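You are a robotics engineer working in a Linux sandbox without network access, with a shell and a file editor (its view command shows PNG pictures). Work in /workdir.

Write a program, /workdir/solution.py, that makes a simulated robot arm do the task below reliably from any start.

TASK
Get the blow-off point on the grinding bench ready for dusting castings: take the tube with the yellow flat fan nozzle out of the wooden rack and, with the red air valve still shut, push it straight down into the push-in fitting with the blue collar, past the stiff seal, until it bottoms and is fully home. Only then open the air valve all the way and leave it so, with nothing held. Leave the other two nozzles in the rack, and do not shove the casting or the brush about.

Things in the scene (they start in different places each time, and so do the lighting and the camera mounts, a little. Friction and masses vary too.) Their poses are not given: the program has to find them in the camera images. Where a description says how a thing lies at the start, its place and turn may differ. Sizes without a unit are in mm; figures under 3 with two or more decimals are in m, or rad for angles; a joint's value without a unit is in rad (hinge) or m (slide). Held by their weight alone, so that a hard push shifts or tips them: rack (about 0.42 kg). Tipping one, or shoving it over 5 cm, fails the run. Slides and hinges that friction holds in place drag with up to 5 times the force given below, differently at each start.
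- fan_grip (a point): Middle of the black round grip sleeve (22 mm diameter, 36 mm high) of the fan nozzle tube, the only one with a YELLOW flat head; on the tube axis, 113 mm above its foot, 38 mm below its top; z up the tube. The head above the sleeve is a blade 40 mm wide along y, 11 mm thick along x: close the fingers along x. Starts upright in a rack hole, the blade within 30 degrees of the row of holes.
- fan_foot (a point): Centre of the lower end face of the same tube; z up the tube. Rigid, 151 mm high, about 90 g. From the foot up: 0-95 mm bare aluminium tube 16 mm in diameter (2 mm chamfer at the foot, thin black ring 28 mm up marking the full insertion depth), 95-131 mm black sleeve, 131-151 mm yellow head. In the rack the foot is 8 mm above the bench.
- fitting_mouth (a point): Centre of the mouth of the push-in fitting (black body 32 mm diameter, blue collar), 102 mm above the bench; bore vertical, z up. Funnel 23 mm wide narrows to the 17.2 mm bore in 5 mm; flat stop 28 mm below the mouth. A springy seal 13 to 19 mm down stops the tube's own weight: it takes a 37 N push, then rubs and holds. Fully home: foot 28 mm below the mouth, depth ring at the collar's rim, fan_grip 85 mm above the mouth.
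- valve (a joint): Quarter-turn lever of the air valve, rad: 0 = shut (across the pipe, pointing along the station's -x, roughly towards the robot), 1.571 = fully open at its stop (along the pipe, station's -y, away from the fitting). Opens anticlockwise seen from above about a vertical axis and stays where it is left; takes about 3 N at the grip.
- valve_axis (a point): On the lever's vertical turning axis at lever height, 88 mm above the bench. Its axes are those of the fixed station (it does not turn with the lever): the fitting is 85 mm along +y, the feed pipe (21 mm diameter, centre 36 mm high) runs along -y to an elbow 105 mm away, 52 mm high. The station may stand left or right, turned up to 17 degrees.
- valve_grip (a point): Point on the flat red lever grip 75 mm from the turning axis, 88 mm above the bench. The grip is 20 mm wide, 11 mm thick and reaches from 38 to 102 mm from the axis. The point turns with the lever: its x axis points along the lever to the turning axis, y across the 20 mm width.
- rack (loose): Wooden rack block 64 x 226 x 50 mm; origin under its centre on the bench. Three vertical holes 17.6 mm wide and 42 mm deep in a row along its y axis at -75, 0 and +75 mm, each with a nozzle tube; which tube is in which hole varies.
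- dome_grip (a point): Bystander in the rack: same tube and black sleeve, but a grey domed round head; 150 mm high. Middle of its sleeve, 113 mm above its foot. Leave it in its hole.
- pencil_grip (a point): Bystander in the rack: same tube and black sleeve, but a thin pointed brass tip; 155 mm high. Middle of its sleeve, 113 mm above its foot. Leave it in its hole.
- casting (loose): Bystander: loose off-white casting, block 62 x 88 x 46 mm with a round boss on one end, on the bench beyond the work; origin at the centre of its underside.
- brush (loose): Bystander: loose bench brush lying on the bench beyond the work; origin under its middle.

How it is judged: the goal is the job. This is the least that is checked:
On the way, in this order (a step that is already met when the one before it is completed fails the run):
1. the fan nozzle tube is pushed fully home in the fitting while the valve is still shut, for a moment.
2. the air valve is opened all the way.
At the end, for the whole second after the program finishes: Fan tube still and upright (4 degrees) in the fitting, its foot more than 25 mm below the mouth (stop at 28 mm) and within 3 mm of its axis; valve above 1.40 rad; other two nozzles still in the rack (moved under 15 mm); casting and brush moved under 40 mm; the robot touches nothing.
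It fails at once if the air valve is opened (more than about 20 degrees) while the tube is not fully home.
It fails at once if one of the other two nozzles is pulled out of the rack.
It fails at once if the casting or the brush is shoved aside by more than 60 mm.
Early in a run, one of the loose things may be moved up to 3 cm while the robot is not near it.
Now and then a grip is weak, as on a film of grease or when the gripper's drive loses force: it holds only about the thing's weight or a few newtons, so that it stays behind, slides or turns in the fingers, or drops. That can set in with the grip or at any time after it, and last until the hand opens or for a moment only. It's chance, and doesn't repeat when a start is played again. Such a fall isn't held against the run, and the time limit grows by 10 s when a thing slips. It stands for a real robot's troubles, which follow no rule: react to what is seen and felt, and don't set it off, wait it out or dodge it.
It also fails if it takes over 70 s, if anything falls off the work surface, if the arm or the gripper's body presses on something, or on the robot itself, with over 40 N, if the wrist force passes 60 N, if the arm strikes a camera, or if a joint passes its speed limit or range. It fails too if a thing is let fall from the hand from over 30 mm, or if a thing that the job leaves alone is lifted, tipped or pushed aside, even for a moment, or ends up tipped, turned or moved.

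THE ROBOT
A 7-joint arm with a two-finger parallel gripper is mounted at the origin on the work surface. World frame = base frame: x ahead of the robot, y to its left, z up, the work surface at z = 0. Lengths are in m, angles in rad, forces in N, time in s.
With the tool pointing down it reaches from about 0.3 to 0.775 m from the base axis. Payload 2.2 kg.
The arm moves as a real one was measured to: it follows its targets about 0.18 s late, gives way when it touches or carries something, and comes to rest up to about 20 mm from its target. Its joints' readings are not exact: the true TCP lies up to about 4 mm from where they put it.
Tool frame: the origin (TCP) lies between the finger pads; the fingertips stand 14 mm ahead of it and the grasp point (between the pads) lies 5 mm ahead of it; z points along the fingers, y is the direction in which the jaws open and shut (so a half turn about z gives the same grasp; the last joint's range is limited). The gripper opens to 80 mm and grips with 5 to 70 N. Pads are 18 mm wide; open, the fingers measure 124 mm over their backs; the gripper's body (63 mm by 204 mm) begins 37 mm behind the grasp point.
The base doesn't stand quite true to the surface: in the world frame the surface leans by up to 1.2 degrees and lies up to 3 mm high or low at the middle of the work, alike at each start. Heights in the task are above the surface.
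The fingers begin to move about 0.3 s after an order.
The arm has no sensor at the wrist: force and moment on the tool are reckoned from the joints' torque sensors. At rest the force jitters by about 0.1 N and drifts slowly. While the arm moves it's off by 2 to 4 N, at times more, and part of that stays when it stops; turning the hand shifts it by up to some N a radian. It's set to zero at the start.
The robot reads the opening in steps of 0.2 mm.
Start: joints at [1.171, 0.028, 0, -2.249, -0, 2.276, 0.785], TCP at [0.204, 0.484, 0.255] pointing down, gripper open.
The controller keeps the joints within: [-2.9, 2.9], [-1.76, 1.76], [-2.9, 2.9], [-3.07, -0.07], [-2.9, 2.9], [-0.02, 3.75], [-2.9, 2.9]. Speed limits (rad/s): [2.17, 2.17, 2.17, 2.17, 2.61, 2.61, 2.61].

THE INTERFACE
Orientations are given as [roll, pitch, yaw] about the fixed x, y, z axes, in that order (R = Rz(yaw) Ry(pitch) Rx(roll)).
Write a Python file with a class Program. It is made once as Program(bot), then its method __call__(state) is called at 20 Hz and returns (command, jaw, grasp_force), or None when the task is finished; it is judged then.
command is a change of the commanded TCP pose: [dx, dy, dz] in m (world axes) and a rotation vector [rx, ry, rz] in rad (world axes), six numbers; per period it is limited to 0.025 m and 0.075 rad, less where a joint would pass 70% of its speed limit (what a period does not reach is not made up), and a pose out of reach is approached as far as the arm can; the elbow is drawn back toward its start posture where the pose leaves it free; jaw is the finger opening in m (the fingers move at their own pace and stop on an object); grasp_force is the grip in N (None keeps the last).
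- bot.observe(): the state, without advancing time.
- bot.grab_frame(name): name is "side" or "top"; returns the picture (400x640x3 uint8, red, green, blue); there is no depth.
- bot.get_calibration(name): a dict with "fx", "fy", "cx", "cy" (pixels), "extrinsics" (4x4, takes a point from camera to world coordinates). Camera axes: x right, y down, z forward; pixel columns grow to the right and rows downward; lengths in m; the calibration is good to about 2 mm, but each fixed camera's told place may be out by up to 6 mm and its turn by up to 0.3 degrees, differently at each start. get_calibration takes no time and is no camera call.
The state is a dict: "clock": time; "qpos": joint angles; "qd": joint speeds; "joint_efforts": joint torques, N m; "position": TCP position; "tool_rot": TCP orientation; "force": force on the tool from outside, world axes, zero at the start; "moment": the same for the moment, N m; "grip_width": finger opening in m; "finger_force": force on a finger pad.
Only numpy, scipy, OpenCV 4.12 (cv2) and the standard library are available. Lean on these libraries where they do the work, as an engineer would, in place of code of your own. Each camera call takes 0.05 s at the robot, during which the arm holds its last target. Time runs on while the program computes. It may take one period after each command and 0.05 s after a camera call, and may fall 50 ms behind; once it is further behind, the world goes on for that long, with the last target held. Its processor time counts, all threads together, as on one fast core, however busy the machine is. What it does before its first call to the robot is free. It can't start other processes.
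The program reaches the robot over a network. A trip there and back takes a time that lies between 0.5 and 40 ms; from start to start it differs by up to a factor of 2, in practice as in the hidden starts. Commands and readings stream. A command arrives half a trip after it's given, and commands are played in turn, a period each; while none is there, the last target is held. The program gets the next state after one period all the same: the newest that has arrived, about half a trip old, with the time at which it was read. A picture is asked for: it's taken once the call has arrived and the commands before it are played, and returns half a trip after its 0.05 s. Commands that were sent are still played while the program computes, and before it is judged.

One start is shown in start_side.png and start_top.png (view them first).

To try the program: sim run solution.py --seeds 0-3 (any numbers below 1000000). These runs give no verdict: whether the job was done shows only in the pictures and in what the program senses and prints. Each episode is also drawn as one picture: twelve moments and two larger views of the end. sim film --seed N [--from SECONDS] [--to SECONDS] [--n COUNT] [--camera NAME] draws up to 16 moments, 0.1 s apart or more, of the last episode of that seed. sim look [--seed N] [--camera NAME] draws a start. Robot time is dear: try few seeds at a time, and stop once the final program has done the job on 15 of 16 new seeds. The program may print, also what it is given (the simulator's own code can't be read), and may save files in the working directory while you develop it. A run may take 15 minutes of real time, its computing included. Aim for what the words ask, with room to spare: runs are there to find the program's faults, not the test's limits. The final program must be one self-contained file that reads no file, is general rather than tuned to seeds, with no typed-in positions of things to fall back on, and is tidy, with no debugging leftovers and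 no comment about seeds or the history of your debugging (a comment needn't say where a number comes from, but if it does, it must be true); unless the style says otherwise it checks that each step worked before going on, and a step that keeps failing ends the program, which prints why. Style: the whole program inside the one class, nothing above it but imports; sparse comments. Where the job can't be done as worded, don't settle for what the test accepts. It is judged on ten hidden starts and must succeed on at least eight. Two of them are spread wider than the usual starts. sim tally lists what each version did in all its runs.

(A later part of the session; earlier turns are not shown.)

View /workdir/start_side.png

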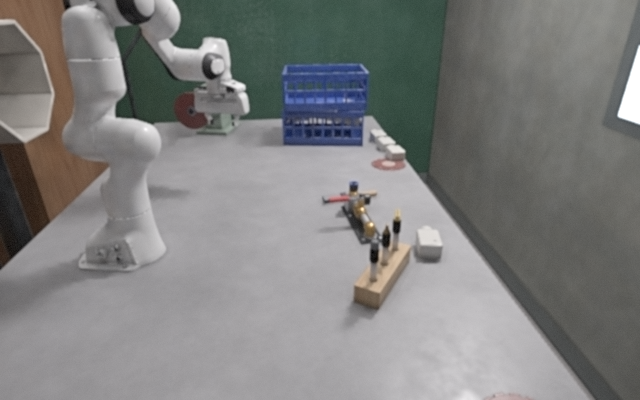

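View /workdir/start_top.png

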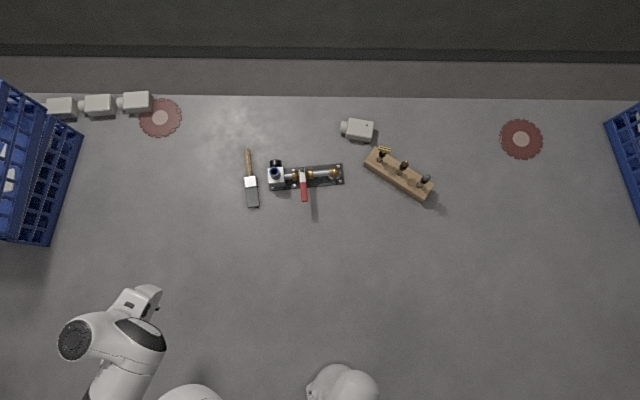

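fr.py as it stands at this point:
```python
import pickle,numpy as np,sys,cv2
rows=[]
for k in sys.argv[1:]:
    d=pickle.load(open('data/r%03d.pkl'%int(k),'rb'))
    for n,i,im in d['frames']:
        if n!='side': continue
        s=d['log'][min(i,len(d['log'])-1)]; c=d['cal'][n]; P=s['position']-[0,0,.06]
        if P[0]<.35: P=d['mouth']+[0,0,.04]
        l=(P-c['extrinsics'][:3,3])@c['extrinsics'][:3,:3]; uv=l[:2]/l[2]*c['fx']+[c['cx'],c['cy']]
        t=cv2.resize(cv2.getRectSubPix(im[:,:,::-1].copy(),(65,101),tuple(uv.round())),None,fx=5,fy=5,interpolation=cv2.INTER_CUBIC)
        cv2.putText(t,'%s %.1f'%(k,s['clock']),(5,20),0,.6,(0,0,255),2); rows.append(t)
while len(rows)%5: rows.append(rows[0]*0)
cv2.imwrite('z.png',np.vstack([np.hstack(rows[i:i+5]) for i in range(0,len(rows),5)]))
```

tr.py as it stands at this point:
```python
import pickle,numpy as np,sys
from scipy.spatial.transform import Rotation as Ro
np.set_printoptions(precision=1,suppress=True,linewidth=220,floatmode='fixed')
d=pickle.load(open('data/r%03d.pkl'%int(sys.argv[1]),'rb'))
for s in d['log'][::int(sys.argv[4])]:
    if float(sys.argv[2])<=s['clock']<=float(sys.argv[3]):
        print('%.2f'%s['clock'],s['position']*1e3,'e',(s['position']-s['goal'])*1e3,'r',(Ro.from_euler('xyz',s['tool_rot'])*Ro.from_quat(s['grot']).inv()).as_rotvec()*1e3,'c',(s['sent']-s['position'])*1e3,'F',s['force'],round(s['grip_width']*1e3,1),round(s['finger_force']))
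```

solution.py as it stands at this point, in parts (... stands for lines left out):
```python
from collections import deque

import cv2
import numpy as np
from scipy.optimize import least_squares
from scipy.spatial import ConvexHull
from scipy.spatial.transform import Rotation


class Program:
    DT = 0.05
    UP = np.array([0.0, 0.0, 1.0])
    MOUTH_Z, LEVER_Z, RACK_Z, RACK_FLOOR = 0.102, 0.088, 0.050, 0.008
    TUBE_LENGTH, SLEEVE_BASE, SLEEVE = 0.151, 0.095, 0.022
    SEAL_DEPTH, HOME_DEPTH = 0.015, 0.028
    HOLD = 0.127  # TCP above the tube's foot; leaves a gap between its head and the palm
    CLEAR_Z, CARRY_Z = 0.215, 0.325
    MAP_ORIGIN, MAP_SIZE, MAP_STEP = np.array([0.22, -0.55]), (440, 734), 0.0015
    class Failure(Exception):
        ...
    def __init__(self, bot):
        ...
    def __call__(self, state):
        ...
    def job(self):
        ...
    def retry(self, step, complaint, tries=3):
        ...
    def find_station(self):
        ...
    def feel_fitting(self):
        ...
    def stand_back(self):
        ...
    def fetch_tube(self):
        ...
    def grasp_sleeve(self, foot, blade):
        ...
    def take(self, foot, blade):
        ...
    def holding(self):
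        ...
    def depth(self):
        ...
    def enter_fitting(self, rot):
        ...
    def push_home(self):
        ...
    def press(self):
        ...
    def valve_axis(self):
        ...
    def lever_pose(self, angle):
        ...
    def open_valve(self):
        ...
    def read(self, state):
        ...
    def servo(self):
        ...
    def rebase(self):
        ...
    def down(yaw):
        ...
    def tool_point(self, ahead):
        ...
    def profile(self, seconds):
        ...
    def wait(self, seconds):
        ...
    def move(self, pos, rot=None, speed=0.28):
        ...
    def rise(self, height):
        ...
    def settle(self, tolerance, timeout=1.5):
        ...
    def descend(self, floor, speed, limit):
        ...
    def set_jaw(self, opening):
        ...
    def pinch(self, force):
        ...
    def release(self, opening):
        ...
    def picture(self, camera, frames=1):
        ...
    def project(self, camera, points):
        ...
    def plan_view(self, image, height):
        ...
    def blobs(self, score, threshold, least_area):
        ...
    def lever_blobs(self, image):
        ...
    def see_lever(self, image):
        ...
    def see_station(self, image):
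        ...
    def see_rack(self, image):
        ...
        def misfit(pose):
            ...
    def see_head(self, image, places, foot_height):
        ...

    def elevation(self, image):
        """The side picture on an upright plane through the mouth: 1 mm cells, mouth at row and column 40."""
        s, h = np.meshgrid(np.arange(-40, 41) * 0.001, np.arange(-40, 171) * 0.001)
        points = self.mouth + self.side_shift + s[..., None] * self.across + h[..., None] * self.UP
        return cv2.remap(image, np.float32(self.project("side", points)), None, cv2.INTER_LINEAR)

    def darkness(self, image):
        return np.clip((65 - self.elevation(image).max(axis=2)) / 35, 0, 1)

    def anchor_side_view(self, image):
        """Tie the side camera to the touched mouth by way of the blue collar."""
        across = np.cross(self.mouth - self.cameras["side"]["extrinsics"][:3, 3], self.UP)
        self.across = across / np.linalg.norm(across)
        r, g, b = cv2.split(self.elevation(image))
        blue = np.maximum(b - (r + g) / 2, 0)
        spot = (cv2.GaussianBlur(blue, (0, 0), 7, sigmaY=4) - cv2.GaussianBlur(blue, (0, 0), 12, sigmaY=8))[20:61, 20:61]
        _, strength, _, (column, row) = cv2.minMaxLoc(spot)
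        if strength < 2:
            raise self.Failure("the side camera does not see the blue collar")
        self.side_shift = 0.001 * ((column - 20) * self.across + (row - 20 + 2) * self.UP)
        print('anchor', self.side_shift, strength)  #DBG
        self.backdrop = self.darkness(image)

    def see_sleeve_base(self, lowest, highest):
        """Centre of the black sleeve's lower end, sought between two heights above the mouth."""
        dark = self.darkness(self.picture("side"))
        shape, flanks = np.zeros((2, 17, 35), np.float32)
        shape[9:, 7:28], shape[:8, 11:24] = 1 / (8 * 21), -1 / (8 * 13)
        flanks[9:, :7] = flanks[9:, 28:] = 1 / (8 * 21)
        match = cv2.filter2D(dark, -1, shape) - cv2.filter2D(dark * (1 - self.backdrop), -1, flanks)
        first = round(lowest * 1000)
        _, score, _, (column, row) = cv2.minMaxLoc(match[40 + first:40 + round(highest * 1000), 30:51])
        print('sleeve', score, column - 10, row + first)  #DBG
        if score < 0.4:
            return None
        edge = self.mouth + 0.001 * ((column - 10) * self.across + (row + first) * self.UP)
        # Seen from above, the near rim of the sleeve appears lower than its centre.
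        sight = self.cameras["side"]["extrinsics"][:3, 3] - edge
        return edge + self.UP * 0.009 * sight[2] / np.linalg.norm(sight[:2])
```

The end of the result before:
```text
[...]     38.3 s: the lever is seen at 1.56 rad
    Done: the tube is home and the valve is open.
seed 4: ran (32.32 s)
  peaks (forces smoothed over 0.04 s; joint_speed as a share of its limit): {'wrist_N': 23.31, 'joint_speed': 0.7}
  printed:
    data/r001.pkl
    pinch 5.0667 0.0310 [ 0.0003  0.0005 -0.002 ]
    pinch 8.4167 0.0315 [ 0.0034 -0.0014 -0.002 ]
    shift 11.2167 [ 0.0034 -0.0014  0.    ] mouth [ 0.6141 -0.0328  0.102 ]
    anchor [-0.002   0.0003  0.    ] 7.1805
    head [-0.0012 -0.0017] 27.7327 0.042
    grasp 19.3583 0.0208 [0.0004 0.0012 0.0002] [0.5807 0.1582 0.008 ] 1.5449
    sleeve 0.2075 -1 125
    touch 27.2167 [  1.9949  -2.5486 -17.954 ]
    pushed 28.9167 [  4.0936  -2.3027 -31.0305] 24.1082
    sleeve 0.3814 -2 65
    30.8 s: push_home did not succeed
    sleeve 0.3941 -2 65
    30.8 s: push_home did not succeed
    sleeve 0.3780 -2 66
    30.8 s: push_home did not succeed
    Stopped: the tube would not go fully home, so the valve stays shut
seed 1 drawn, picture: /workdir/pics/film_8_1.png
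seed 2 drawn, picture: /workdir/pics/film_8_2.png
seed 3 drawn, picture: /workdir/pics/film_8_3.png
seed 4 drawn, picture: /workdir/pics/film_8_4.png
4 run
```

```bash
cd /workdir; sed -i "s|s._name = .*|s._name = 'data/r%03d.pkl' % (int(abs(bot.get_calibration('top')['extrinsics'][0,3])*1e9) % 9000 + 1000)|" devtail.py; python3 fr.py 1 2; python3 tr.py 2 13 28 4; sim film --seed 1 --from 17 --to 32 --n 12 --camera side; python3 -c "
import pickle;print(pickle.load(open('data/r001.pkl','rb'))['mouth'])"
```

View /workdir/z.png

View /workdir/pics/film_8_1.png

```text
13.12 [357.8 -23.5 244.6] e [-28.8  88.7  16.8] r [ 19.7  -9.0 -64.3] c [ 23.4 -90.6 -15.4] F [-0.5 -1.3 -1.2] 59.9 0
13.32 [366.0 -93.4 235.6] e [-35.4  80.3  14.9] r [ 39.4 -30.2 -46.6] c [ 33.6 -80.1 -16.8] F [-1.4 -0.0 -2.2] 59.9 0
13.52 [ 381.6 -154.5  226.0] e [-29.1  58.6   9.9] r [ 16.9 -24.2 -22.4] c [ 31.0 -56.6 -14.2] F [-0.3  0.9 -1.6] 59.9 0
13.72 [ 397.8 -196.4  216.7] e [-15.3  26.6   1.7] r [-7.0  1.1  1.8] c [ 20.7 -24.4  -6.3] F [ 0.1 -0.3 -2.0] 59.9 0
13.92 [ 408.5 -214.8  210.1] e [-4.6  8.2 -4.8] r [-24.0  21.9  10.5] c [13.5 -9.2  2.4] F [-1.1  0.0 -1.4] 59.9 0
14.12 [ 414.5 -217.2  210.1] e [ 1.4  5.7 -4.8] r [-20.5  18.6   8.8] c [  7.8 -10.4   5.7] F [-1.8  1.1 -2.1] 59.9 0
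14.32 [ 415.9 -221.5  213.3] e [ 2.8  1.4 -1.2] r [-9.4  5.0  3.5] c [ 4.8 -8.0  3.6] F [-1.0  1.1 -2.8] 59.9 0
14.52 [ 414.8 -225.5  214.5] e [ 1.7 -2.6  9.4] r [-2.3 -1.5 -1.1] c [ 4.6 -3.2 -7.1] F [-0.6  0.9 -2.7] 59.9 0
14.72 [ 414.5 -225.4  212.5] e [ 1.4 -2.5 25.0] r [ 5.0 -1.3 -2.2] c [  4.0  -1.6 -24.1] F [-1.8  0.7 -1.5] 59.9 0
14.92 [ 415.4 -224.1  198.5] e [ 2.3 -1.2 31.2] r [ 5.9 -0.0 -0.9] c [  1.9  -1.9 -31.5] F [-1.5 -0.9 -0.8] 59.9 0
15.12 [ 414.7 -222.6  175.4] e [ 1.6  0.3 25.6] r [1.4 3.5 0.9] c [  1.4  -3.3 -26.4] F [-0.7 -2.3 -1.4] 59.9 0
15.32 [ 413.5 -222.3  154.7] e [ 0.4  0.6 14.3] r [-1.6  6.4  1.4] c [  2.1  -3.9 -15.5] F [-0.9 -0.6 -0.1] 59.9 0
15.52 [ 412.9 -223.1  142.1] e [-0.2 -0.2  2.1] r [-2.3  7.0  1.1] c [ 2.7 -3.2 -3.9] F [ 0.7 -1.6 -1.6] 59.9 0
15.72 [ 413.1 -223.7  139.1] e [-0.0 -0.8 -0.8] r [-1.4  4.8  0.4] c [ 2.6 -2.2 -0.7] F [ 1.0 -1.3 -0.7] 59.9 0
15.92 [ 413.6 -223.9  139.0] e [ 0.5 -1.0 -0.9] r [-0.2  1.3 -0.3] c [ 1.9 -1.5 -0.0] F [ 0.9 -1.5 -0.6] 59.9 0
16.12 [ 414.0 -223.5  138.8] e [ 0.9 -0.5 -1.2] r [ 1.6 -0.5 -0.1] c [ 1.5 -1.8  0.8] F [ 0.6 -1.9 -0.7] 49.9 0
16.32 [ 414.2 -223.1  138.5] e [ 1.1 -0.2 -1.4] r [ 3.6 -1.6 -0.2] c [ 1.3 -2.2  1.9] F [ 0.5 -2.1 -0.5] 30.2 0
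16.52 [ 414.3 -223.0  138.3] e [ 1.2 -0.1 -1.6] r [ 5.4 -2.6 -0.7] c [ 1.2 -2.3  3.0] F [-0.4 -2.0  2.1] 20.7 70
16.72 [ 414.3 -222.9  138.4] e [ 0.0  0.0 -2.4] r [ 7.1 -3.5 -1.4] c [ 2.3 -2.4  4.3] F [-0.6 -2.2  1.4] 20.7 70
16.92 [ 414.5 -222.7  138.5] e [  0.2   0.3 -17.5] r [ 7.5 -3.9  0.9] c [ 2.0 -2.8 19.2] F [-1.2 -2.0 -1.3] 20.7 70
17.12 [ 415.7 -223.3  143.2] e [  1.4  -0.3 -32.2] r [-0.2 -7.5 15.9] c [ 0.4 -2.1 34.1] F [ 0.2 -1.2 -3.1] 20.7 70
17.32 [ 415.4 -222.9  160.5] e [  1.2   0.1 -27.2] r [ -1.3 -10.2  19.5] c [-0.2 -2.4 29.7] F [ 0.5 -0.3 -3.2] 20.7 70
17.52 [ 414.3 -222.5  179.2] e [  0.0   0.4 -20.4] r [  0.3 -12.9  10.0] c [ 0.7 -3.0 24.1] F [ 0.1 -0.2 -3.7] 20.7 70
17.72 [ 413.1 -221.9  190.3] e [ -1.2   1.0 -48.5] r [ 2.9 -5.5  2.0] c [ 2.3 -4.0 51.0] F [ 0.2  0.1 -4.5] 20.7 70
17.92 [ 415.6 -222.4  218.6] e [  1.3   0.6 -67.3] r [ 6.9  6.7 -0.4] c [-0.1 -4.1 69.0] F [ 0.5  0.1 -4.3] 20.7 70
18.12 [ 417.7 -223.5  266.6] e [  3.4  -0.5 -53.2] r [ 7.2  2.8 -0.4] c [-4.1 -2.9 54.4] F [ 0.7 -2.0 -2.7] 20.7 70
18.32 [ 415.5 -223.4  308.3] e [  0.2  -4.1 -16.7] r [ 2.9 -8.6  6.7] c [-2.3  0.8 18.4] F [ 2.1 -2.3 -1.9] 20.7 70
18.52 [ 413.3 -220.7  321.7] e [ -9.0 -28.4  -3.3] r [ -1.0 -11.9  50.6] c [ 7.6 25.9  7.6] F [ 1.7 -4.9 -3.5] 20.7 70
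18.72 [ 420.1 -201.6  321.2] e [-15.1 -58.0  -3.8] r [ -4.6   2.9 100.2] c [14.5 56.8 10.1] F [-0.9 -2.4 -2.6] 20.7 70
18.92 [ 435.6 -158.4  322.3] e [-16.7 -79.5  -2.7] r [-16.5  16.2 141.0] c [14.7 79.4 11.1] F [-0.3 -3.1 -2.4] 20.7 70
19.12 [453.3 -92.4 325.2] e [-18.7 -88.7   0.2] r [-14.4   9.9 163.9] c [14.0 89.8  8.7] F [-0.8 -2.7 -2.3] 20.7 70
19.32 [463.8 -15.4 326.1] e [-29.4 -91.9   1.1] r [ -9.3   3.9 168.4] c [25.1 93.0  7.4] F [ 0.3 -3.6 -2.7] 20.7 70
19.52 [474.1  63.3 331.5] e [-40.0 -92.6   6.5] r [-16.0 -10.8 159.1] c [39.4 92.0 -0.6] F [-0.8 -3.1 -3.8] 20.7 70
19.72 [492.5 142.3 332.5] e [-40.8 -86.8   7.5] r [  3.1 -18.2 137.3] c [43.8 84.3 -5.2] F [-0.8 -2.7 -1.4] 20.7 70
19.92 [516.1 213.3 327.8] e [-33.3 -77.0   2.8] r [ 15.0 -16.9 111.5] c [39.9 73.5 -3.2] F [ 0.2 -1.3 -1.8] 20.7 70
20.12 [537.1 275.2 322.5] e [-23.9 -58.9  -2.5] r [14.7  0.3 77.6] c [34.1 55.0  2.4] F [-0.7 -4.4 -4.2] 20.7 70
20.32 [554.3 323.0 320.5] e [-12.2 -31.9  -4.5] r [10.5 14.5 31.0] c [25.5 28.0  6.8] F [-2.2 -2.8 -3.1] 20.7 70
20.52 [567.5 348.9 320.2] e [ 0.8 -6.9  5.7] r [  5.1  17.6 -12.4] c [12.9  4.9 -0.7] F [-0.7 -1.8 -4.5] 20.7 70
20.72 [573.1 353.7 316.3] e [ 6.4 -2.0 31.6] r [ -0.8  16.1 -19.6] c [  4.3   1.6 -28.5] F [-1.0 -2.9 -1.9] 20.7 70
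20.92 [574.9 355.9 295.5] e [ 8.2  0.2 28.2] r [ -5.9  15.4 -17.6] c [ -1.1   0.0 -26.8] F [ 1.4 -2.4 -2.0] 20.7 70
21.12 [573.2 358.7 266.7] e [ 6.4  2.9 -0.6] r [ -5.5  10.5 -11.6] c [-2.9 -4.0  1.3] F [-0.2 -1.9 -3.0] 20.7 70
21.32 [571.8 359.5 259.2] e [ 5.1  3.7 -8.1] r [-7.5  2.4 -8.6] c [-4.7 -6.8 12.1] F [-0.1 -3.0 -0.7] 20.7 70
21.52 [570.8 358.0 262.3] e [ 4.1  2.2 -5.0] r [-11.5  -8.2  -8.4] c [-6.5 -7.1 12.5] F [ 0.9 -2.7 -2.4] 20.7 70
21.78 [567.6 354.7 268.5] e [ 0.8 -1.0 10.4] r [-16.0 -15.5 -10.1] c [-4.4 -3.8 -3.2] F [ 0.9 -2.5 -2.2] 20.7 70
21.98 [565.5 353.9 264.0] e [-1.6 -1.8 17.9] r [ -8.7 -10.8  -6.4] c [ -1.7  -2.1 -14.0] F [ 1.0 -2.1 -0.7] 20.7 70
22.18 [562.8 352.1 251.2] e [-4.3 -3.7  5.9] r [-3.3 -4.2 -1.6] c [ 3.0  1.6 -4.6] F [ 0.6 -3.2 -1.6] 20.7 70
22.38 [562.8 352.3 243.8] e [-4.4 -3.5 -1.5] r [-1.1  1.5  0.8] c [5.7 3.6 2.5] F [ 0.4 -2.4 -0.5] 20.7 70
22.58 [562.7 352.9 242.4] e [-4.4 -2.8 -2.9] r [-0.4  2.0  1.2] c [8.4 4.8 5.5] F [ 0.2 -2.5 -0.4] 20.7 70
22.78 [563.3 353.8 243.3] e [-3.8 -1.9 -1.9] r [ 0.3 -0.5  0.7] c [10.2  5.3  6.1] F [ 0.2 -2.5 -1.5] 20.7 70
22.98 [565.8 355.3 245.7] e [-1.3 -0.5  0.4] r [ 3.4 -6.0  0.1] c [9.1 4.4 4.0] F [ 0.5 -2.6 -2.0] 20.7 70
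23.18 [568.2 356.5 245.9] e [1.1 0.7 3.7] r [ 5.4 -8.4 -0.3] c [6.6 3.1 0.2] F [ 0.4 -2.2 -1.9] 20.7 70
23.38 [568.8 356.6 243.1] e [1.7 0.9 4.8] r [ 3.8 -5.6 -0.3] c [ 5.0  2.4 -1.7] F [ 1.4 -2.5 -1.2] 20.7 70
23.58 [568.4 356.5 239.2] e [1.3 0.7 4.9] r [ 0.6 -0.8 -0.1] c [ 4.6  2.1 -2.4] F [ 1.4 -2.1  0.7] 20.7 70
23.78 [568.5 356.5 239.1] e [1.4 0.7 8.8] r [ 0.5 -0.7 -0.1] c [ 3.6  1.7 -8.2] F [ 1.3 -1.9  1.7] 20.7 70
23.98 [568.5 356.0 237.7] e [ 1.4  0.2 11.4] r [-1.7  0.5 -0.1] c [  2.8   1.8 -14.0] F [ 1.2 -2.9  1.8] 20.7 70
24.18 [569.3 353.3 229.6] e [ 2.2 -2.5  7.3] r [-9.2  7.9 -0.7] c [  0.9   5.6 -12.0] F [ 0.2 -2.8 -0.4] 20.7 70
24.38 [570.6 353.5 223.1] e [ 1.0 -0.0  4.6] r [-9.1  6.1 -0.5] c [ 1.4  3.4 -9.3] F [-1.1 -3.2  3.7] 20.7 70
24.58 [572.1 353.0 222.7] e [ 2.5 -0.5 11.4] r [-3.7  2.0  0.6] c [ -1.1   4.0 -16.1] F [-1.7 -3.6  6.4] 20.7 70
24.78 [570.9 352.6 217.9] e [ 1.4 -0.8 13.8] r [1.2 0.8 0.7] c [ -1.4   4.8 -18.4] F [-1.2 -4.2  3.4] 20.7 70
24.98 [570.1 353.0 211.8] e [ 0.5 -0.5 14.8] r [ 2.6 -3.8  1.6] c [ -0.8   4.9 -19.5] F [-1.7 -4.5  7.4] 20.7 70
25.18 [570.5 353.1 211.6] e [ 0.9 -0.4 21.9] r [ 2.4 -6.6  1.5] c [ -1.7   5.1 -26.6] F [-2.3 -4.7 10.9] 20.7 70
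25.38 [570.8 353.2 211.5] e [ 1.2 -0.3 28.9] r [ 3.0 -8.6  0.6] c [ -2.6   5.2 -33.6] F [-2.8 -5.2 14.5] 20.7 70
25.58 [571.0 353.2 211.3] e [ 1.4 -0.3 36.0] r [ 3.6 -9.7 -0.7] c [ -3.6   5.3 -40.7] F [-2.9 -5.4 16.9] 20.7 70
25.78 [571.1 353.3 211.2] e [ 1.5 -0.2 42.9] r [  4.4 -10.4  -1.4] c [ -4.6   5.4 -47.6] F [-3.0 -5.8 20.4] 20.7 70
25.98 [571.4 353.3 211.0] e [ 1.8 -0.2 34.6] r [  5.2 -10.9  -1.3] c [ -3.8   5.0 -38.3] F [-2.8 -6.2 23.2] 20.7 70
26.18 [571.5 353.2 211.3] e [ 1.9 -0.3  9.7] r [  5.6 -11.3  -1.0] c [ -0.5   4.1 -10.7] F [-2.8 -5.2 17.2] 20.7 70
26.38 [571.5 353.0 211.8] e [0.0 0.0 0.0] r [  5.0 -11.5   0.3] c [2.7 3.4 0.0] F [-2.6 -4.0  5.6] 20.7 70
26.58 [570.7 352.7 212.0] e [-0.8 -0.3  0.2] r [ 3.4 -6.7  0.8] c [ 3.9  3.9 -0.3] F [-1.4 -2.4  1.3] 20.7 70
26.78 [570.0 352.9 211.7] e [-1.5 -0.1 -0.1] r [ 4.5 -2.3  0.2] c [ 5.3  3.8 -0.1] F [ 0.4 -1.2 -2.0] 26.1 0
26.98 [569.7 354.3 209.4] e [-1.8  1.3 -2.4] r [4.1 0.4 1.0] c [6.7 1.9 3.1] F [ 0.7 -2.0 -1.4] 45.4 0
27.18 [571.2 354.4 209.3] e [ 0.4 -0.1 -4.7] r [ 3.6 -1.0  0.2] c [4.8 2.9 6.2] F [ 0.2 -2.4 -1.9] 59.5 0
27.38 [571.8 354.8 211.3] e [  1.1   0.2 -30.8] r [ 1.9 -0.3  0.3] c [ 3.6  2.6 31.9] F [-0.4 -2.6 -3.5] 59.9 0
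27.58 [574.3 357.6 226.5] e [  3.5   3.1 -43.6] r [-1.9  3.5  2.0] c [-0.3 -1.4 44.7] F [-0.2 -2.5 -5.8] 59.9 0
27.84 [574.7 357.4 264.3] e [  7.4   7.1 -10.7] r [-1.2 -1.3  1.1] c [-6.5 -7.2 12.1] F [-0.5 -5.1 -2.9] 59.9 0
picture: /workdir/pics/part_0_1.png
[ 0.55162492 -0.07102174  0.10122602]
```

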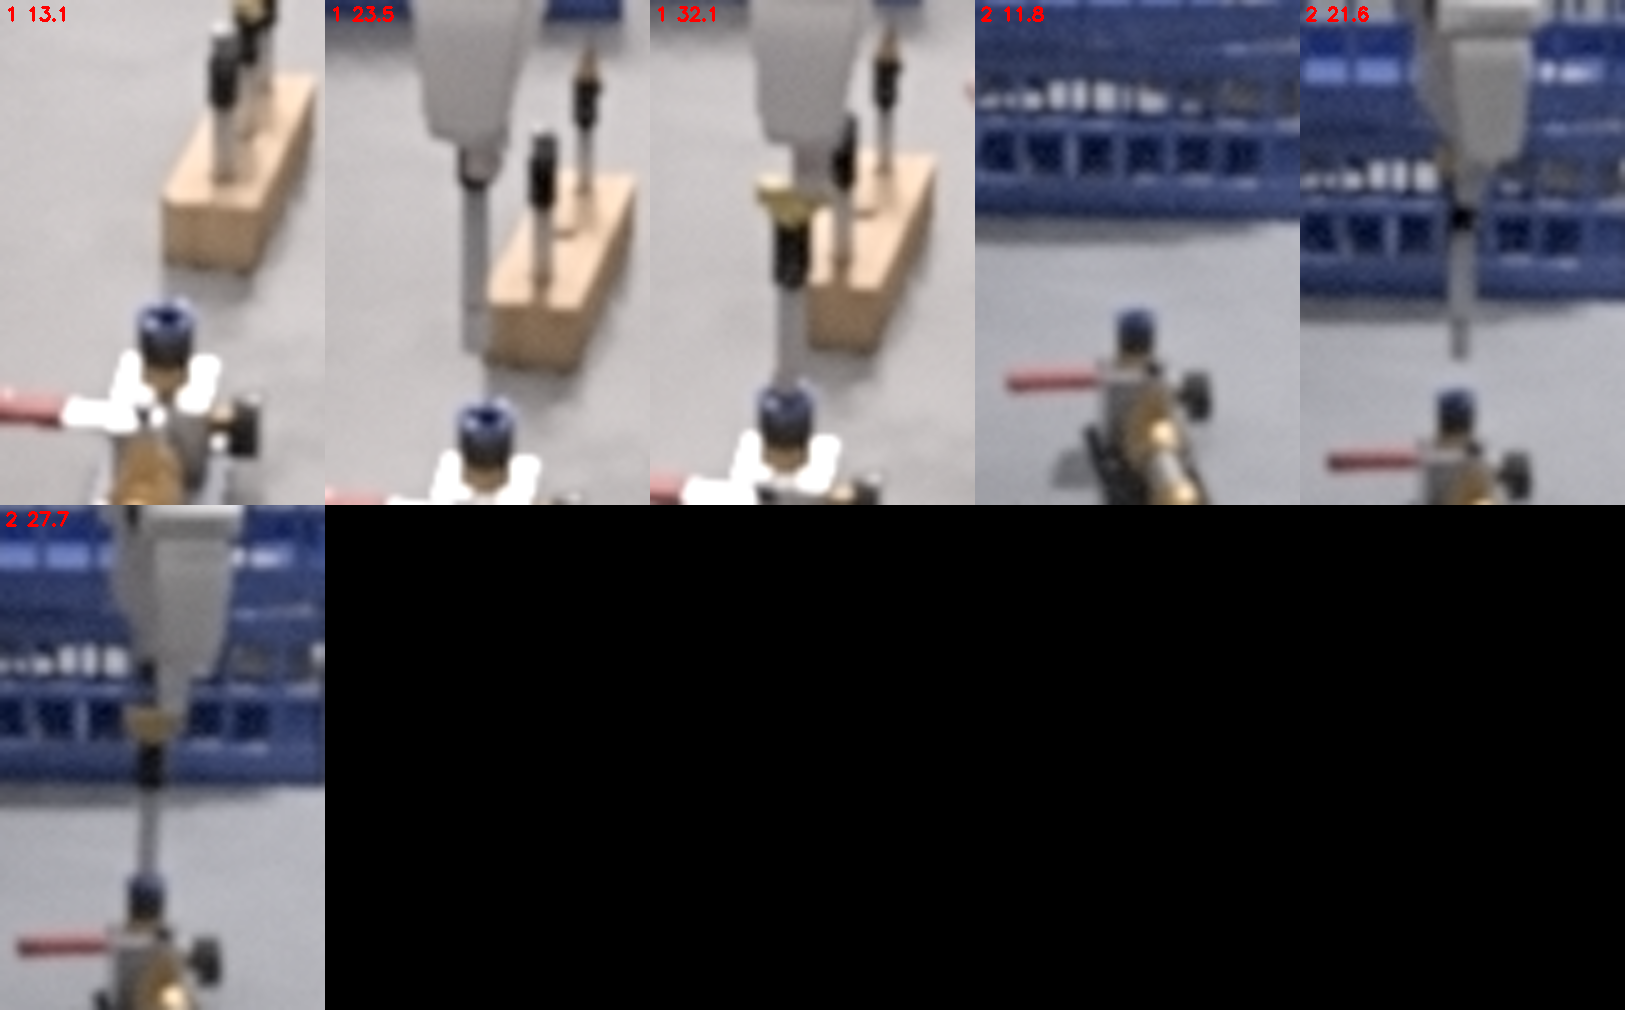

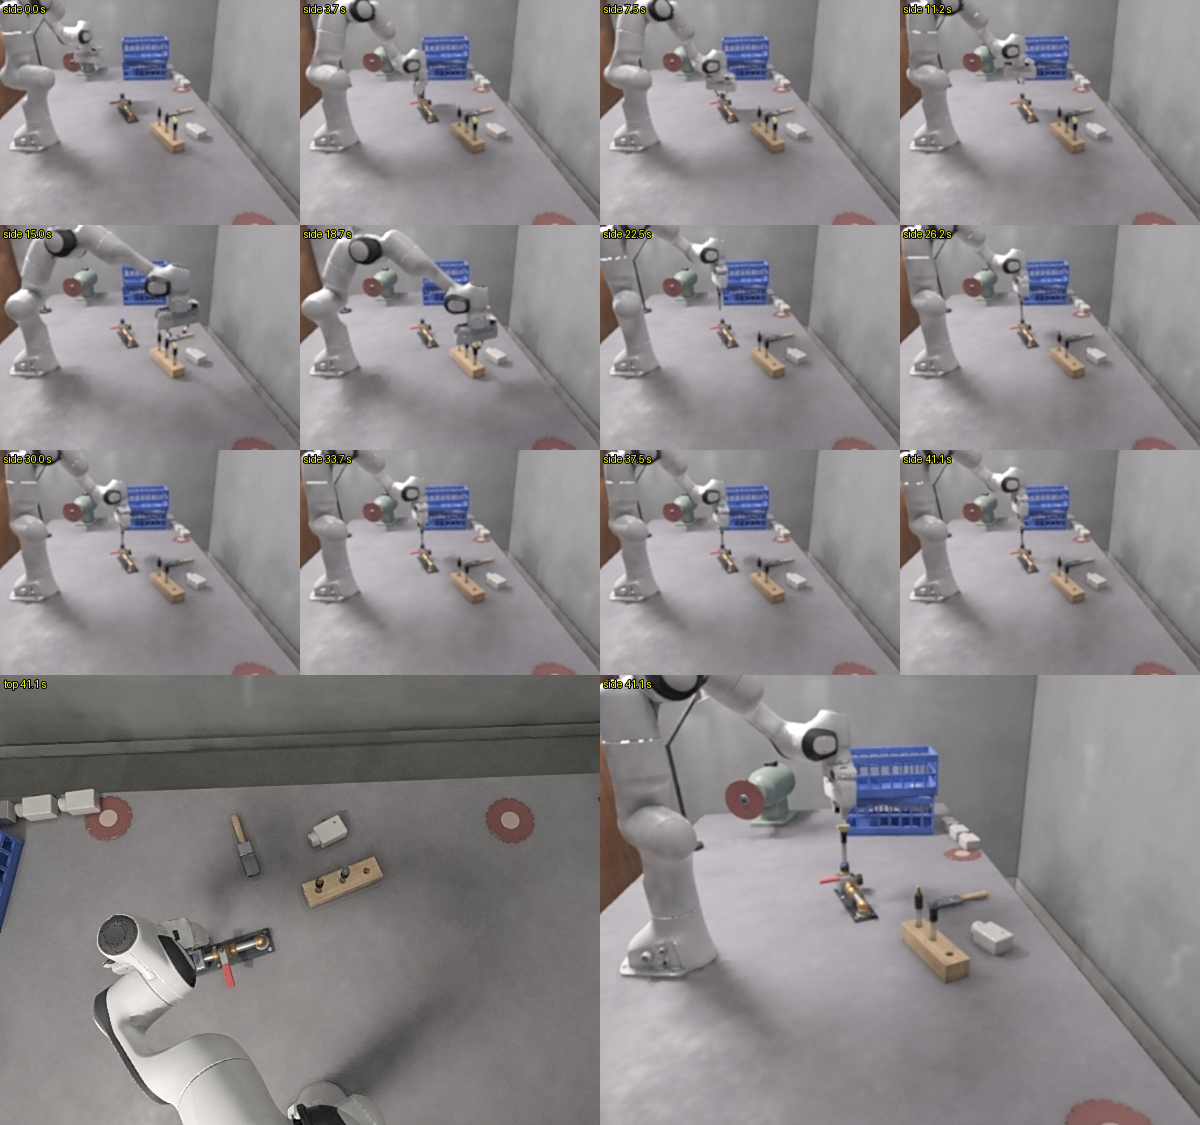

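```bash
cd /workdir; cat > edit2.py <<'E'
s=open('solution.py').read()
a=s.index('    def darkness'); b=s.index('    def anchor_side_view')
s=s[:a]+s[b:]
s=s.replace("self.backdrop = self.darkness(image)","self.backdrop = self.elevation(image).mean(axis=2)")
a=s.index('    def see_sleeve_base')
s=s[:a]+'''    def see_tube(self, foot_height, play):
        """Foot and axis of a tube over the mouth, its foot within play of the expected height."""
        grey = self.elevation(self.picture("side", 2)).mean(axis=2)
        slope = np.minimum(abs(np.gradient(grey, axis=1)), abs(np.gradient(grey - self.backdrop, axis=1)))
        slope = np.sqrt(slope)
        flanks = np.roll(slope, 8, axis=1) + np.roll(slope, -8, axis=1)
        foot, play = round(foot_height * 1000), round(play * 1000)
        rows = np.arange(max(foot + 3, 10), foot + 82, 2)
        low, high = np.mgrid[-20:20.1:0.5, -16:16.1:0.5].reshape(2, -1)
        columns = low[:, None] + (high - low)[:, None] * (rows - foot) / 95
        score = map_coordinates(flanks, np.broadcast_arrays(rows + 40, columns + 40), order=1).mean(axis=1)
        low, lean = low[score.argmax()], (high - low)[score.argmax()] / 95

        # Up the axis, brightness falls where the black sleeve begins.
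        rows = np.arange(foot + 85 - play, foot + 99 + play)
        columns = low + lean * (rows - foot) + np.arange(-4, 5)[:, None]
        shade = map_coordinates(grey, np.broadcast_arrays(rows + 40, columns + 40), order=1).mean(axis=0)
        fall = (shade[:-10] + 10) / (shade[10:] + 10)
        edge = fall.argmax()
        print('tube', score.max(), np.median(score), low, lean, fall.max(), shade[edge], shade[edge + 10])  #DBG
        if fall[edge] < 1.4 or shade[edge + 10] > 50:
            return None
        height = rows[edge] - 0.5 + np.sum((shade[edge:edge + 11] - shade[edge + 10]) / (shade[edge] - shade[edge + 10]))
        # Seen from above, the sleeve's near rim appears lower than its centre.
        sight = self.cameras["side"]["extrinsics"][:3, 3] - self.mouth - 0.001 * height * self.UP
        height += 11 * sight[2] / np.linalg.norm(sight[:2]) - 95
        print('   foot', height)  #DBG
        return self.mouth + 0.001 * ((low + lean * (height - foot)) * self.across + height * self.UP), lean
'''
s=s.replace("from scipy.optimize","from scipy.ndimage import map_coordinates\nfrom scipy.optimize")
s=s.replace("np.arange(-40, 171)","np.arange(-40, 191)")
open('solution.py','w').write(s)
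E
python3 edit2.py; cat > t4.py <<'E'
import cv2,numpy as np,pickle,sys,time
np.set_printoptions(precision=4, suppress=True, linewidth=160, legacy='1.25')
from solution import Program
out=[]
for k in sys.argv[1:]:
    d=pickle.load(open('data/r%03d.pkl'%int(k),'rb'))
    class B:
        def observe(s): return d['log'][0]
        def get_calibration(s,n): return d['cal'][n]
        def grab_frame(s,n): return im
    p=Program(B()); p.mouth=d['mouth']
    for n,i,im in d['frames']:
        if n!='side': continue
        p.read(d['log'][min(i,len(d['log'])-1)])
        if p.backdrop is None: p.anchor_side_view(p.picture('side'))
        f=p.tool_point(.127)-p.mouth
        print('--',k,p.clock,f,p.rot.apply([0,0,-1])@p.across)
        hov=p.width<.025 and abs(f[0])<.02 and f[2]>0
        t=time.time();p.see_tube(f[2] if hov else -.024,.03 if hov else .015);print(round(time.time()-t,3))
        out.append(cv2.resize(p.elevation(p.picture('side'))[::-1,:,::-1]*1.6,None,fx=2,fy=2))
cv2.imwrite('z.png',np.hstack(out).clip(0,255).astype(np.uint8))
E
python3 t4.py 0 1 2| sed -E 's/([0-9]\.[0-9]{4})[0-9]+/\1/g'; python3 tr.py 1 22.5 30.5 4
python3 -c "
import numpy as np
A=np.array([[.6824,.006,.7],[.4044,.3335,3.9],[.5516,-.071,-.8],[.5653,.3557,4.9],[.6141,-.0328,0]]);print(np.linalg.lstsq(np.c_[A[:,:2],np.ones(5)],A[:,2]))"
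```

View /workdir/z.png

```text
anchor [-0.002   0.0004  0.    ] 6.0938
-- 0 17.4333 [-0.0933  0.1992 -0.0249] 0.0001
tube 0.0 0.0 -20.0 0.0421 0.9953 120.7638 121.3697
0.008
-- 0 19.5917 [-0.0924  0.1989 -0.0952] -0.0010
tube 0.9745 0.8055 5.0 -0.1473 0.9966 129.7771 130.2497
0.008
-- 0 26.4 [0.0003 0.0001 0.0112] -0.0021
tube 3.6512 2.1237 -3.0 0.0263 2.4359 74.3091 24.6105
   foot 15.4807
0.01
-- 0 33.4583 [ 0.0029 -0.0023 -0.033 ] -0.0048
tube 3.2288 1.7368 2.0 0.0 2.0451 81.1044 34.5465
   foot -27.9171
0.008
-- 0 35.7167 [-0.0069  0.0014  0.0201] -0.0024
tube 3.2663 1.8424 -1.0 0.0 3.7533 68.0074 10.7834
   foot -24.6252
0.008
-- 0 46.025 [-0.3793 -0.2487  0.0275] -0.0027
tube 3.3466 1.8489 -1.0 0.0 2.7777 77.4173 21.4704
   foot -25.8088
0.008
anchor [ 0.003  -0.0003  0.004 ] 6.0244
-- 1 13.0667 [-0.2363 -0.1626  0.0422] -0.0078
tube 0.0 0.0 -20.0 0.0421 1.0200 126.9341 124.2478
0.008
-- 1 23.4917 [ 0.0007 -0.001   0.0323] -0.0041
tube 4.7047 2.1659 -8.0 0.0 1.7955 69.5768 34.3201
   foot 37.0280
0.01
-- 1 32.15 [ 0.0143 -0.0022  0.0201] 0.0051
tube 3.3719 1.6737 2.0 -0.0263 2.1699 74.0160 28.7174
   foot -27.0749
0.008
anchor [ 0.    -0.    -0.008] 4.6904
-- 2 11.775 [-0.2371 -0.0955  0.0356] 0.0004
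tube 0.0 0.0 -20.0 0.0421 1.6837 70.0800 37.5598
   foot -20.8699
0.006
-- 2 21.5667 [ 0.0063 -0.0001  0.0298] -0.0117
tube 3.5025 2.0933 2.5 0.0210 3.0949 47.4165 8.5517
   foot 30.5699
0.008
-- 2 27.7333 [0.0098 0.0021 0.0154] 0.0016
tube 4.3628 2.5783 3.0 0.0 2.7455 63.2223 16.6696
   foot -23.5938
0.006
22.69 [544.2 -69.9 314.7] e [-8.3  1.4 40.2] r [ 14.1 -10.6 -44.1] c [  3.8  -0.2 -38.8] F [-2.8 -3.7  0.8] 20.9 70
22.89 [545.2 -67.6 285.3] e [-7.3  3.6 22.1] r [  5.8 -11.3 -39.8] c [  6.3  -4.2 -21.9] F [-2.4 -2.0  0.6] 20.9 70
23.09 [547.8 -67.7 259.9] e [-4.7  3.5 -3.3] r [ -1.9   3.3 -38.2] c [ 7.0 -6.3  3.6] F [-2.8 -1.5  1.1] 20.9 70
23.29 [548.5 -69.1 256.4] e [-4.0  2.2 -6.8] r [ -2.0   5.6 -28.5] c [ 8.9 -6.6 10.7] F [-4.0 -1.2  1.5] 20.9 70
23.49 [551.8 -71.7 260.5] e [-0.6 -0.5 -2.1] r [ -1.9  -3.9 -12.2] c [ 6.7 -4.3  8.5] F [-4.4 -2.3  0.1] 20.9 70
23.75 [554.3 -72.5 263.4] e [ 1.9 -1.2 11.9] r [ -1.5 -10.6   0.8] c [ 3.3 -2.7 -6.4] F [-4.7 -1.9 -0.3] 20.9 70
23.95 [553.9 -71.6 259.5] e [ 1.5 -0.3 20.9] r [-0.5 -3.7  3.7] c [  2.7  -3.2 -18.3] F [-3.1 -1.4  2.6] 20.9 70
24.15 [554.6 -71.6 245.4] e [ 2.1 -0.4  9.3] r [-1.8  7.5  4.2] c [ 1.0 -3.0 -9.3] F [-1.7 -1.5  2.0] 20.9 70
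24.35 [555.0 -71.9 234.3] e [ 2.5 -0.7 -1.9] r [-3.0 11.0  4.2] c [-0.9 -2.4  1.5] F [-1.5 -2.2  1.4] 20.9 70
24.55 [555.1 -72.2 232.6] e [ 2.6 -0.9 -3.6] r [-2.5  6.8  3.6] c [-2.5 -1.6  5.2] F [-1.4 -2.1  1.6] 20.9 70
24.75 [555.6 -72.3 232.5] e [ 3.2 -1.0 -3.7] r [-1.8  3.3  3.3] c [-4.8 -0.9  7.5] F [-1.9 -2.4  1.6] 20.9 70
24.95 [555.5 -72.1 232.8] e [ 3.0 -0.8 -3.4] r [-0.7  1.9  3.5] c [-6.6 -0.6  9.3] F [-1.4 -2.8  1.3] 20.9 70
25.15 [554.2 -71.6 234.8] e [ 1.8 -0.3  0.6] r [ 0.9 -0.6  3.7] c [-6.7 -0.7  6.6] F [-0.8 -2.7 -0.4] 20.9 70
25.35 [552.3 -71.1 235.9] e [-0.1  0.1  5.7] r [ 2.4 -1.7  3.7] c [-5.2 -1.1  0.7] F [-0.7 -2.6 -1.4] 20.9 70
25.55 [550.5 -70.9 232.9] e [-2.0  0.4  6.7] r [ 3.1 -1.8  3.6] c [-2.6 -1.6 -2.2] F [-1.3 -2.7  0.6] 20.9 70
25.75 [548.7 -70.5 229.3] e [-3.8  0.7  7.1] r [ 3.5 -3.1  3.6] c [ 1.2 -2.2 -4.5] F [-1.5 -2.8  0.6] 20.9 70
25.95 [548.0 -70.4 226.1] e [-4.4  0.8  7.9] r [ 3.6 -4.3  3.7] c [ 4.4 -2.9 -7.3] F [-1.1 -2.7  1.1] 20.9 70
26.15 [549.4 -70.7 223.2] e [-3.1  0.5  9.0] r [ 3.1 -7.5  3.5] c [  5.3  -3.0 -10.3] F [-1.9 -2.8  5.0] 20.9 70
26.35 [549.6 -70.8 223.0] e [ 0.2 -0.1 -6.6] r [ 3.4 -8.7  3.2] c [ 2.3 -2.4  6.7] F [-2.5 -3.0  7.3] 20.9 70
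26.55 [550.0 -70.7 223.4] e [ -0.7   0.1 -12.8] r [ 3.5 -9.1  3.8] c [ 3.0 -2.5 13.7] F [-2.1 -3.6 -0.5] 20.9 70
26.75 [551.8 -70.3 226.5] e [-5.7  0.9 -9.7] r [ 2.6 -8.2  6.8] c [ 6.6 -3.5 14.0] F [-2.7 -4.7 -1.7] 20.9 70
26.95 [555.1 -70.5 232.7] e [-2.4  0.8 -3.4] r [ 1.5 -5.6  5.9] c [ 4.0 -3.8 10.8] F [-2.9 -3.8 -0.9] 20.9 70
27.15 [556.5 -71.0 236.3] e [-1.0  0.2  0.2] r [ 0.4 -1.8  2.4] c [ 3.5 -3.5  7.8] F [-3.1 -4.0 -1.8] 20.9 70
27.35 [557.0 -71.3 237.7] e [-0.5 -0.1  5.6] r [-0.1 -0.3 -0.2] c [ 3.3 -3.2  1.4] F [-3.2 -3.6 -1.6] 20.9 70
27.55 [556.9 -71.3 237.1] e [-0.6 -0.1  8.9] r [-0.0  1.0 -1.2] c [ 3.7 -3.1 -4.5] F [-3.2 -3.9 -0.9] 20.9 70
27.75 [556.1 -71.2 232.3] e [-1.4  0.0  8.1] r [ 0.9  9.4 -1.2] c [ 5.2 -3.2 -6.4] F [-2.1 -2.8  0.9] 20.9 70
27.95 [555.8 -71.2 225.8] e [-1.7  0.0  5.6] r [ 1.4 17.0 -1.1] c [ 6.6 -3.2 -5.2] F [-2.6 -2.7  1.0] 20.9 70
28.15 [558.3 -71.7 220.6] e [ 0.9 -0.5  4.5] r [-0.2 10.1 -0.9] c [ 4.1 -2.6 -4.5] F [-1.9 -1.9  1.6] 20.9 70
28.35 [560.3 -73.0 217.9] e [ 2.9 -1.7  5.7] r [-2.3  3.0 -1.4] c [ 0.8 -0.6 -6.2] F [-3.1 -2.5  2.6] 20.9 70
28.55 [560.1 -73.7 215.9] e [0.0 0.0 1.8] r [-3.2 -1.2 -2.2] c [ 2.4 -1.3 -3.2] F [-2.6 -3.4  4.6] 20.9 70
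28.75 [559.9 -74.2 215.1] e [-0.1 -0.5  8.2] r [-3.4 -3.7 -3.0] c [ 2.6 -0.7 -9.6] F [-2.1 -2.8  3.1] 20.9 70
28.95 [559.5 -74.4 209.5] e [-0.6 -0.6  9.7] r [-2.8  0.7 -3.3] c [  3.3  -0.2 -11.2] F [-1.7 -2.9  2.1] 20.9 70
29.15 [560.3 -75.0 207.0] e [ 0.2 -1.2 14.5] r [-3.2 -1.5 -4.0] c [  2.5   1.1 -15.9] F [-3.3 -3.2  7.4] 20.9 70
29.35 [560.9 -75.0 206.8] e [ 0.8 -1.3 21.5] r [-3.3 -5.0 -4.0] c [  1.5   1.9 -22.9] F [-4.6 -3.4 11.1] 20.9 70
29.55 [561.0 -74.8 205.0] e [ 1.0 -1.0 26.9] r [-3.2 -7.4 -3.6] c [  0.8   2.4 -28.3] F [-4.4 -3.6  9.4] 20.9 70
29.75 [561.0 -74.2 195.0] e [ 1.0 -0.4 24.0] r [-3.4 -6.5 -2.4] c [  0.5   2.0 -25.5] F [-5.5 -4.1 15.1] 20.9 70
29.95 [561.0 -74.3 194.9] e [ 0.9 -0.5 31.2] r [-3.0 -6.6 -2.7] c [ -0.0   2.5 -32.6] F [-6.1 -3.9 17.2] 20.9 70
30.15 [561.3 -74.4 194.8] e [ 1.2 -0.6 38.2] r [-2.8 -7.9 -2.9] c [ -1.0   2.9 -39.6] F [-6.5 -3.9 20.4] 20.9 70
30.35 [561.7 -74.4 194.7] e [ 1.6 -0.7 30.9] r [-2.8 -9.7 -2.9] c [ -1.1   2.3 -32.0] F [-7.3 -3.9 23.5] 20.9 70
(array([ 4.09750044, 13.17008563, -2.12694508]), array([0.00532161]), np.int32(3), array([2.58159028, 0.43765477, 0.13379868]))
```

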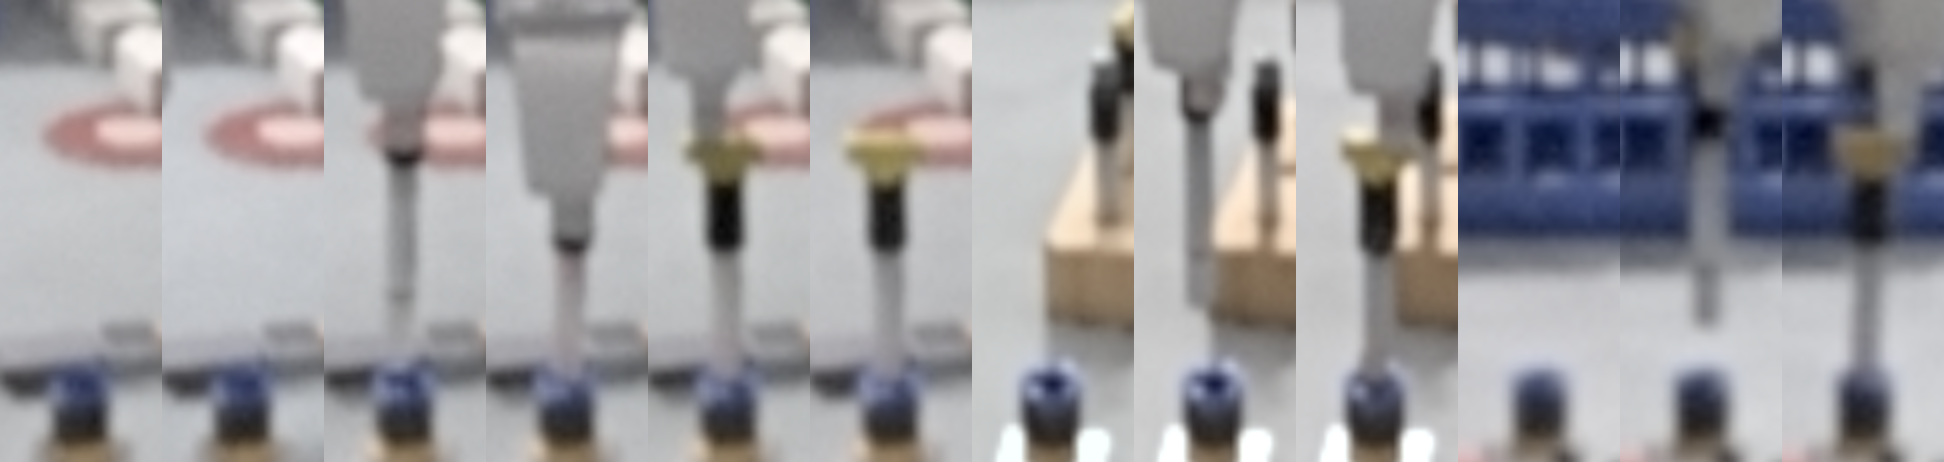

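```bash
cd /workdir; cat > t5.py <<'E'
import cv2,numpy as np,pickle,glob
from scipy.optimize import least_squares
for f in ['start_top.png']+['looks/top_%d.png'%s for s in range(2,14)]:
    g=cv2.GaussianBlur(cv2.imread(f,0).astype(np.float32),(0,0),3,sigmaY=1); d=np.gradient(g,axis=0)
    xs=np.arange(10,630,6); best=None
    for y0 in range(5,100):
        for sl in np.arange(-.2,.2,.004):
          for c in (0,2,4,6):
            y=(y0+sl*(xs-320)+c*((xs-320)/320)**2).round().astype(int); v=abs((d[y.clip(0,399),xs]*(y>2)).sum())
            if best is None or v>best[0]: best=(v,y,np.sign(d[y.clip(0,399),xs].sum()))
    P=[]
    for x,y in zip(xs,best[1]):
        if y<4: continue
        w=np.maximum(d[y-2:y+3,x]*best[2],0)**2; P.append([x,(w*np.arange(y-2,y+3)).sum()/(w.sum()+1e-9)])
    P=(np.array(P)-[319.3,200.6])/385.76
    def r(p):
        U=P*(1+p[0]*(P**2).sum(1))[:,None]; return (U[:,1]-p[1]-p[2]*U[:,0])*385
    o=least_squares(r,[0,-.4,0],loss='soft_l1',f_scale=.3); print(f,o.x.round(4),np.median(abs(o.fun)).round(2))
E
python3 t5.py
```

```text
start_top.png [-0.0044 -0.2704  0.0133] 0.08
looks/top_2.png [-0.0036 -0.2754 -0.0941] 0.07
looks/top_3.png [-0.0031 -0.2934  0.0173] 0.07
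looks/top_4.png [ 0.0044 -0.2669  0.0855] 0.06
looks/top_5.png [ 0.0004 -0.2817 -0.0965] 0.08
looks/top_6.png [ 0.0023 -0.2746  0.008 ] 0.08
looks/top_7.png [ 0.0014 -0.4898  0.0955] 0.04
looks/top_8.png [ 0.     -0.2796  0.0372] 0.05
looks/top_9.png [-0.0235 -0.2678 -0.0407] 0.25
looks/top_10.png [-0.0108 -0.2944  0.0333] 0.16
looks/top_11.png [-1.000e-04 -4.224e-01  5.090e-02] 0.06
looks/top_12.png [ 0.0006 -0.4842 -0.0681] 0.05
looks/top_13.png [-0.0023 -0.2855 -0.0108] 0.05
```

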